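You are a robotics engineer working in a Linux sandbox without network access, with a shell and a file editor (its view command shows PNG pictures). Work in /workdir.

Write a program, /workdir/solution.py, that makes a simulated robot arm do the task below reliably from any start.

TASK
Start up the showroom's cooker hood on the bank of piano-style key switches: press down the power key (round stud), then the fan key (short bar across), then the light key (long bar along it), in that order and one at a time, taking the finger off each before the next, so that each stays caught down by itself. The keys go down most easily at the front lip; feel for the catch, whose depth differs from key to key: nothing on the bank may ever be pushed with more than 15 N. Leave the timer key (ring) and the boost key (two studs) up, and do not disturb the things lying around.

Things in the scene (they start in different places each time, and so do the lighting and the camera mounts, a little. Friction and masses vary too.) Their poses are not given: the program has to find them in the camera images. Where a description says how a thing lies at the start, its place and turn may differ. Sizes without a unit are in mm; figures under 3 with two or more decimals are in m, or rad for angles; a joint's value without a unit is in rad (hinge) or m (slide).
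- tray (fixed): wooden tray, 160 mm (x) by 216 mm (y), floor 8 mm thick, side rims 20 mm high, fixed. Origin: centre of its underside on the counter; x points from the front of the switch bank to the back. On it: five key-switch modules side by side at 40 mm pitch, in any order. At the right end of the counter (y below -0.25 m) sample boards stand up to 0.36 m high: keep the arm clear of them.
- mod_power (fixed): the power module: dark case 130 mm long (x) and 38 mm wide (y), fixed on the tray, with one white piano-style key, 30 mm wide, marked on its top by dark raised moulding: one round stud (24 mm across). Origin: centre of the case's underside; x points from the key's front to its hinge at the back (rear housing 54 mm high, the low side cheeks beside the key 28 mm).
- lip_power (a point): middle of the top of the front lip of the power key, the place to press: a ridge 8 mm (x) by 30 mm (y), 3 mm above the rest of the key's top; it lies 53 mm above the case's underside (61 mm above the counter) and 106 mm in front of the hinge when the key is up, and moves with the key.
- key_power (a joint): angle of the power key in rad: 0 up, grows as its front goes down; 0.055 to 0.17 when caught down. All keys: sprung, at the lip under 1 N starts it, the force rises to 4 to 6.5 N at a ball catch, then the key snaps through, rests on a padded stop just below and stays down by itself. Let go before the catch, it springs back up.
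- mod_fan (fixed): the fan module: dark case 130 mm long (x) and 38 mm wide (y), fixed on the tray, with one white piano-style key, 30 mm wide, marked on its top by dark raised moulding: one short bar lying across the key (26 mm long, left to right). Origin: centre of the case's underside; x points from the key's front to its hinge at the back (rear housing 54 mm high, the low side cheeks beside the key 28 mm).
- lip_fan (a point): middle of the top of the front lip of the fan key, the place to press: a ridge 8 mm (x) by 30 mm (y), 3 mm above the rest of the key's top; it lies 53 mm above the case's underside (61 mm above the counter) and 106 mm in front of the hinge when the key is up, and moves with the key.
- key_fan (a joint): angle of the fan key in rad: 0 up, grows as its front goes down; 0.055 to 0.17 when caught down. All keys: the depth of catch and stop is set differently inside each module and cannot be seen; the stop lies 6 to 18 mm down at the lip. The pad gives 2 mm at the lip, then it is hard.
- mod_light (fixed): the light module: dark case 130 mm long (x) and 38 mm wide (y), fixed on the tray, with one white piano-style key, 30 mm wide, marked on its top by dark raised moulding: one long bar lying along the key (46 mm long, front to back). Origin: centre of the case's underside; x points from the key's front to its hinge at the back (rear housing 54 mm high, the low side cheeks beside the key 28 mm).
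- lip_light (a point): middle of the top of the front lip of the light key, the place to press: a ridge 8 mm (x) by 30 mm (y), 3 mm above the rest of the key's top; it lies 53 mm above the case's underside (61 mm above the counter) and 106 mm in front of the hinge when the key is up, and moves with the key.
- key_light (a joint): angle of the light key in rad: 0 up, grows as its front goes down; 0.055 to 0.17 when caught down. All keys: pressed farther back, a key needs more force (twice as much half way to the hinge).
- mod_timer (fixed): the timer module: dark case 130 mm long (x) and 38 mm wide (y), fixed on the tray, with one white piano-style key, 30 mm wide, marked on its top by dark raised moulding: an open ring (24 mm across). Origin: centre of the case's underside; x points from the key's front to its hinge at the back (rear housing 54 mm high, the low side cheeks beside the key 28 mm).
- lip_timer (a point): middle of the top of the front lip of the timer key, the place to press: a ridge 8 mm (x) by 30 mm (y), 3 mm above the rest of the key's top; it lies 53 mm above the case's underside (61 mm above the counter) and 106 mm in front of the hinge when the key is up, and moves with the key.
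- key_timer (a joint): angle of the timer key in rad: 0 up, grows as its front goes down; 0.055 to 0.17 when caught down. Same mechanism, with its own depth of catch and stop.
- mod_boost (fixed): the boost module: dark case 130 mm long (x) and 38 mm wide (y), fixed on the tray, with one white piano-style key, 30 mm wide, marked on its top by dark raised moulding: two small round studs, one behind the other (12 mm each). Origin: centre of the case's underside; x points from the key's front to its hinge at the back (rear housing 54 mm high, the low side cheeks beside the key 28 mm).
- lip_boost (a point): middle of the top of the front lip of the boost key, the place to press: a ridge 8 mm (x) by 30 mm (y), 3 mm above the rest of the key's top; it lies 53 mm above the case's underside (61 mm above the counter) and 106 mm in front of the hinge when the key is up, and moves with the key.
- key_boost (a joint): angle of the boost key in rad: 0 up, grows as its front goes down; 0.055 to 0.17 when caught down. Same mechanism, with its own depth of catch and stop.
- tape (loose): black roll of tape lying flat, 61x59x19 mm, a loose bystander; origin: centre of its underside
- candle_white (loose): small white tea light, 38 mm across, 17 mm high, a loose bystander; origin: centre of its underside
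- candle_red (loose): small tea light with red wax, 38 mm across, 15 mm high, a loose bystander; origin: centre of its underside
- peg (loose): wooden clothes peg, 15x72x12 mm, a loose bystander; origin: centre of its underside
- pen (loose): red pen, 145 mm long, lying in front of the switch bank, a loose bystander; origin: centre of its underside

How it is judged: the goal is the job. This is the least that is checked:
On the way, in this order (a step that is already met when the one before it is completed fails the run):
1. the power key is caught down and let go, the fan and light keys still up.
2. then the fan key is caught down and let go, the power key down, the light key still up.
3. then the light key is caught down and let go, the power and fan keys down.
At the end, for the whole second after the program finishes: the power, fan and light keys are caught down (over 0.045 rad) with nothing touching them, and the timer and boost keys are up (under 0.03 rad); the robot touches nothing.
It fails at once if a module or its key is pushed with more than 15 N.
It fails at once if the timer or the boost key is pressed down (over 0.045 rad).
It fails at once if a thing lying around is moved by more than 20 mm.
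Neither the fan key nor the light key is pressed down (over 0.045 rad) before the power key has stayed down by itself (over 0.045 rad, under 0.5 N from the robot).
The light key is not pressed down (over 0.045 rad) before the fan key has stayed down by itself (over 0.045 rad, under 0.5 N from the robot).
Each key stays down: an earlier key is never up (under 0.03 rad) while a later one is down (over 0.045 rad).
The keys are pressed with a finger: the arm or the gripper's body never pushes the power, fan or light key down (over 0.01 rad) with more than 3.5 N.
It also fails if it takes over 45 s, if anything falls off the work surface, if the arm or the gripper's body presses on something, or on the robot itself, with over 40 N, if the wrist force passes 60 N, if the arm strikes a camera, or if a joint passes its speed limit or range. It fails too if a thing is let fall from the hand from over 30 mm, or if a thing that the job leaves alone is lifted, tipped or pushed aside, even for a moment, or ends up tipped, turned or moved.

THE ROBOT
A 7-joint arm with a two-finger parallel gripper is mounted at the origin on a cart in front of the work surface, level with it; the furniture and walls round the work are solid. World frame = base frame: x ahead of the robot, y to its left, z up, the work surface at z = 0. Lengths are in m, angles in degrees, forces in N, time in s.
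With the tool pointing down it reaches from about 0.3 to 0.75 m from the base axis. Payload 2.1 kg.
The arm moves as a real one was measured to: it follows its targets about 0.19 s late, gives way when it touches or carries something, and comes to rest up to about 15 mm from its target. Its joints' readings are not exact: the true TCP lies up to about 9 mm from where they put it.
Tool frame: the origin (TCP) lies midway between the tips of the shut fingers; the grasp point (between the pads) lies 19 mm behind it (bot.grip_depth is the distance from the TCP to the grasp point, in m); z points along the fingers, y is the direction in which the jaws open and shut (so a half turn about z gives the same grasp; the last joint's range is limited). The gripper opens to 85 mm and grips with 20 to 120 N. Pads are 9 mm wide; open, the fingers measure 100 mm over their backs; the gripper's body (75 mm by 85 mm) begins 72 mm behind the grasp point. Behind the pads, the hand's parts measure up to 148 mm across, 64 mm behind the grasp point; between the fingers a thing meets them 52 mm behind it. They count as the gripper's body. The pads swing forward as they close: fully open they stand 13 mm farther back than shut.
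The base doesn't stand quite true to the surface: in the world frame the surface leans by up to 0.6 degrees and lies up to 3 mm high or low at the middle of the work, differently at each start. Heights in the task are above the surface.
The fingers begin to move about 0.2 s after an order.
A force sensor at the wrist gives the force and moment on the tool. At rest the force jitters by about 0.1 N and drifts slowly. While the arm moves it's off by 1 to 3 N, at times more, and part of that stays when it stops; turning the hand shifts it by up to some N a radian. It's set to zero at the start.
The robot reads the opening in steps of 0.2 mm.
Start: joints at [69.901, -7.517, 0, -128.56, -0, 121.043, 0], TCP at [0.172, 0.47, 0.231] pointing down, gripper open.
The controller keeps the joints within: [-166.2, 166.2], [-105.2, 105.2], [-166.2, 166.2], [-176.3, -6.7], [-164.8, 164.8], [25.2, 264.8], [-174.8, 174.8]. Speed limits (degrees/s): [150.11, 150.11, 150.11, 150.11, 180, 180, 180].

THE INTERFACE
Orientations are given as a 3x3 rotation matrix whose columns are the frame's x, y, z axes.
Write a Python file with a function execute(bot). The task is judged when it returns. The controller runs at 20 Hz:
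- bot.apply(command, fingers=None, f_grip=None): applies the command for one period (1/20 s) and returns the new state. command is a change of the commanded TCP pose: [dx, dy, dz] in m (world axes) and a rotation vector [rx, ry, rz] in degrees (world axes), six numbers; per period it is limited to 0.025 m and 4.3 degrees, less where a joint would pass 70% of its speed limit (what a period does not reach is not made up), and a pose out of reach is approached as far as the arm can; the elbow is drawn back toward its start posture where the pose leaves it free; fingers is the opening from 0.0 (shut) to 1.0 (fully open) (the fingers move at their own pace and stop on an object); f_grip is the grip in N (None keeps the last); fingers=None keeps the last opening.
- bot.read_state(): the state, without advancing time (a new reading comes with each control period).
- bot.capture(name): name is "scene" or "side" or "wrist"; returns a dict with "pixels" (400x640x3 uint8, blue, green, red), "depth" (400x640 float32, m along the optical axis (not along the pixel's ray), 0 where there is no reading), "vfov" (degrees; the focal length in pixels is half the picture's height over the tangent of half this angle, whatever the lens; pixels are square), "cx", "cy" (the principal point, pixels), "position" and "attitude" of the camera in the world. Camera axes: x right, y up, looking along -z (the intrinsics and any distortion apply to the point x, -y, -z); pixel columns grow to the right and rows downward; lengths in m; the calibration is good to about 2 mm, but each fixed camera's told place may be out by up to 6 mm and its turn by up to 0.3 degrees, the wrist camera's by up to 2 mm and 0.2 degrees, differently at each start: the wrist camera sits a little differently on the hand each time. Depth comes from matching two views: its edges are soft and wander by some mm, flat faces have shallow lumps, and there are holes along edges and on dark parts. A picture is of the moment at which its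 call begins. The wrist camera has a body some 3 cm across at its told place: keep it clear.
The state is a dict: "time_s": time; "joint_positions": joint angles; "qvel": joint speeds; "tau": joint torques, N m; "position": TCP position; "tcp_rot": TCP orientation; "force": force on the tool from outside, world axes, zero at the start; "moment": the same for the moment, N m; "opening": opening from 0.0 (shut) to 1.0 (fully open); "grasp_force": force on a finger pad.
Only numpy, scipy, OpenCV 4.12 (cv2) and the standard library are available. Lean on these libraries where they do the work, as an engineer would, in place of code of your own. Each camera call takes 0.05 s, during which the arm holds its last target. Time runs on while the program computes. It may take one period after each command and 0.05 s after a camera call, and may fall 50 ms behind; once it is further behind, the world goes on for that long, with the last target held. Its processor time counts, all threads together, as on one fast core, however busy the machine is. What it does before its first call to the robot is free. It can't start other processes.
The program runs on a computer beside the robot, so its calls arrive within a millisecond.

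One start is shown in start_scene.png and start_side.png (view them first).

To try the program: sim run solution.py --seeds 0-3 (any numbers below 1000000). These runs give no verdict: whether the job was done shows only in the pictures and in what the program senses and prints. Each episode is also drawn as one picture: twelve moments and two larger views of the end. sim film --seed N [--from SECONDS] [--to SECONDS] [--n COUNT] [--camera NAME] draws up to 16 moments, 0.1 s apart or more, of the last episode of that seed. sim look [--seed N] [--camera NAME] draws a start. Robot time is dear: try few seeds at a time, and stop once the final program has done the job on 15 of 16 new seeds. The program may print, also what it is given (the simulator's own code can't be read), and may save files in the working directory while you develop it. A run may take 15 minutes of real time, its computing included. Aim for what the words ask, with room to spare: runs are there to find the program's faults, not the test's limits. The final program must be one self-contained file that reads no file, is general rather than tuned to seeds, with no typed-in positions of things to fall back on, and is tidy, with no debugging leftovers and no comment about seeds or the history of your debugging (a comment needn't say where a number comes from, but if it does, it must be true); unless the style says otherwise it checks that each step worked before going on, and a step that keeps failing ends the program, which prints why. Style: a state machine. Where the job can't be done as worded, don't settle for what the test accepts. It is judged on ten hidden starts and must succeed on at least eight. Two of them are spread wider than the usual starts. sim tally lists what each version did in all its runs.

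View /workdir/start_scene.png

View /workdir/start_side.png

```bash
cd /workdir; ls -la; sim --help; sim run --help; sim look --help; sim film --help; nproc; python3 -V
```

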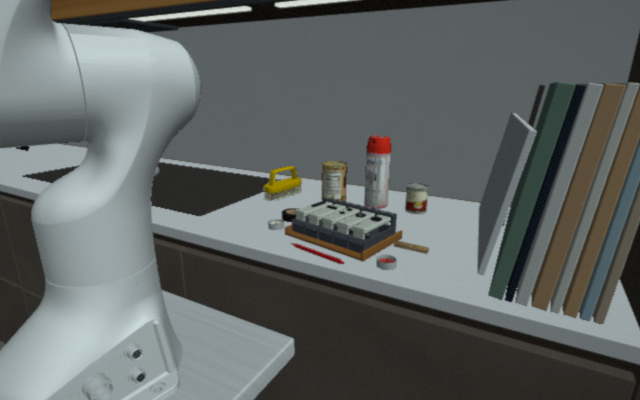

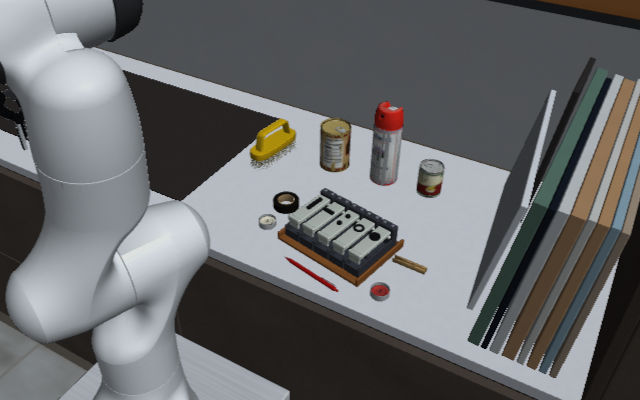

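```text
total 660
drwxr-xr-x  3 agent agent   4096 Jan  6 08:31 .
drwxr-xr-x 23 root  root    4096 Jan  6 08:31 ..
drwxr-xr-x  2 agent agent   4096 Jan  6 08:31 pics
-rw-r--r--  1 agent agent 344181 Jan  1  1970 start_scene.png
-rw-r--r--  1 agent agent 311361 Jan  1  1970 start_side.png
usage: sim [-h] {run,look,film,tally} ...

positional arguments:
  {run,look,film,tally}

options:
  -h, --help            show this help message and exit
usage: sim run [-h] [--seeds SEEDS] [--film] program

positional arguments:
  program

options:
  -h, --help     show this help message and exit
  --seeds SEEDS
  --film
usage: sim look [-h] [--seed SEED] [--camera CAMERA]

options:
  -h, --help       show this help message and exit
  --seed SEED
  --camera CAMERA
usage: sim film [-h] [--seed SEED] [--from START] [--to STOP] [--n N]
                [--camera CAMERA]

options:
  -h, --help       show this help message and exit
  --seed SEED
  --from START
  --to STOP
  --n N
  --camera CAMERA
4
Python 3.13.15
```

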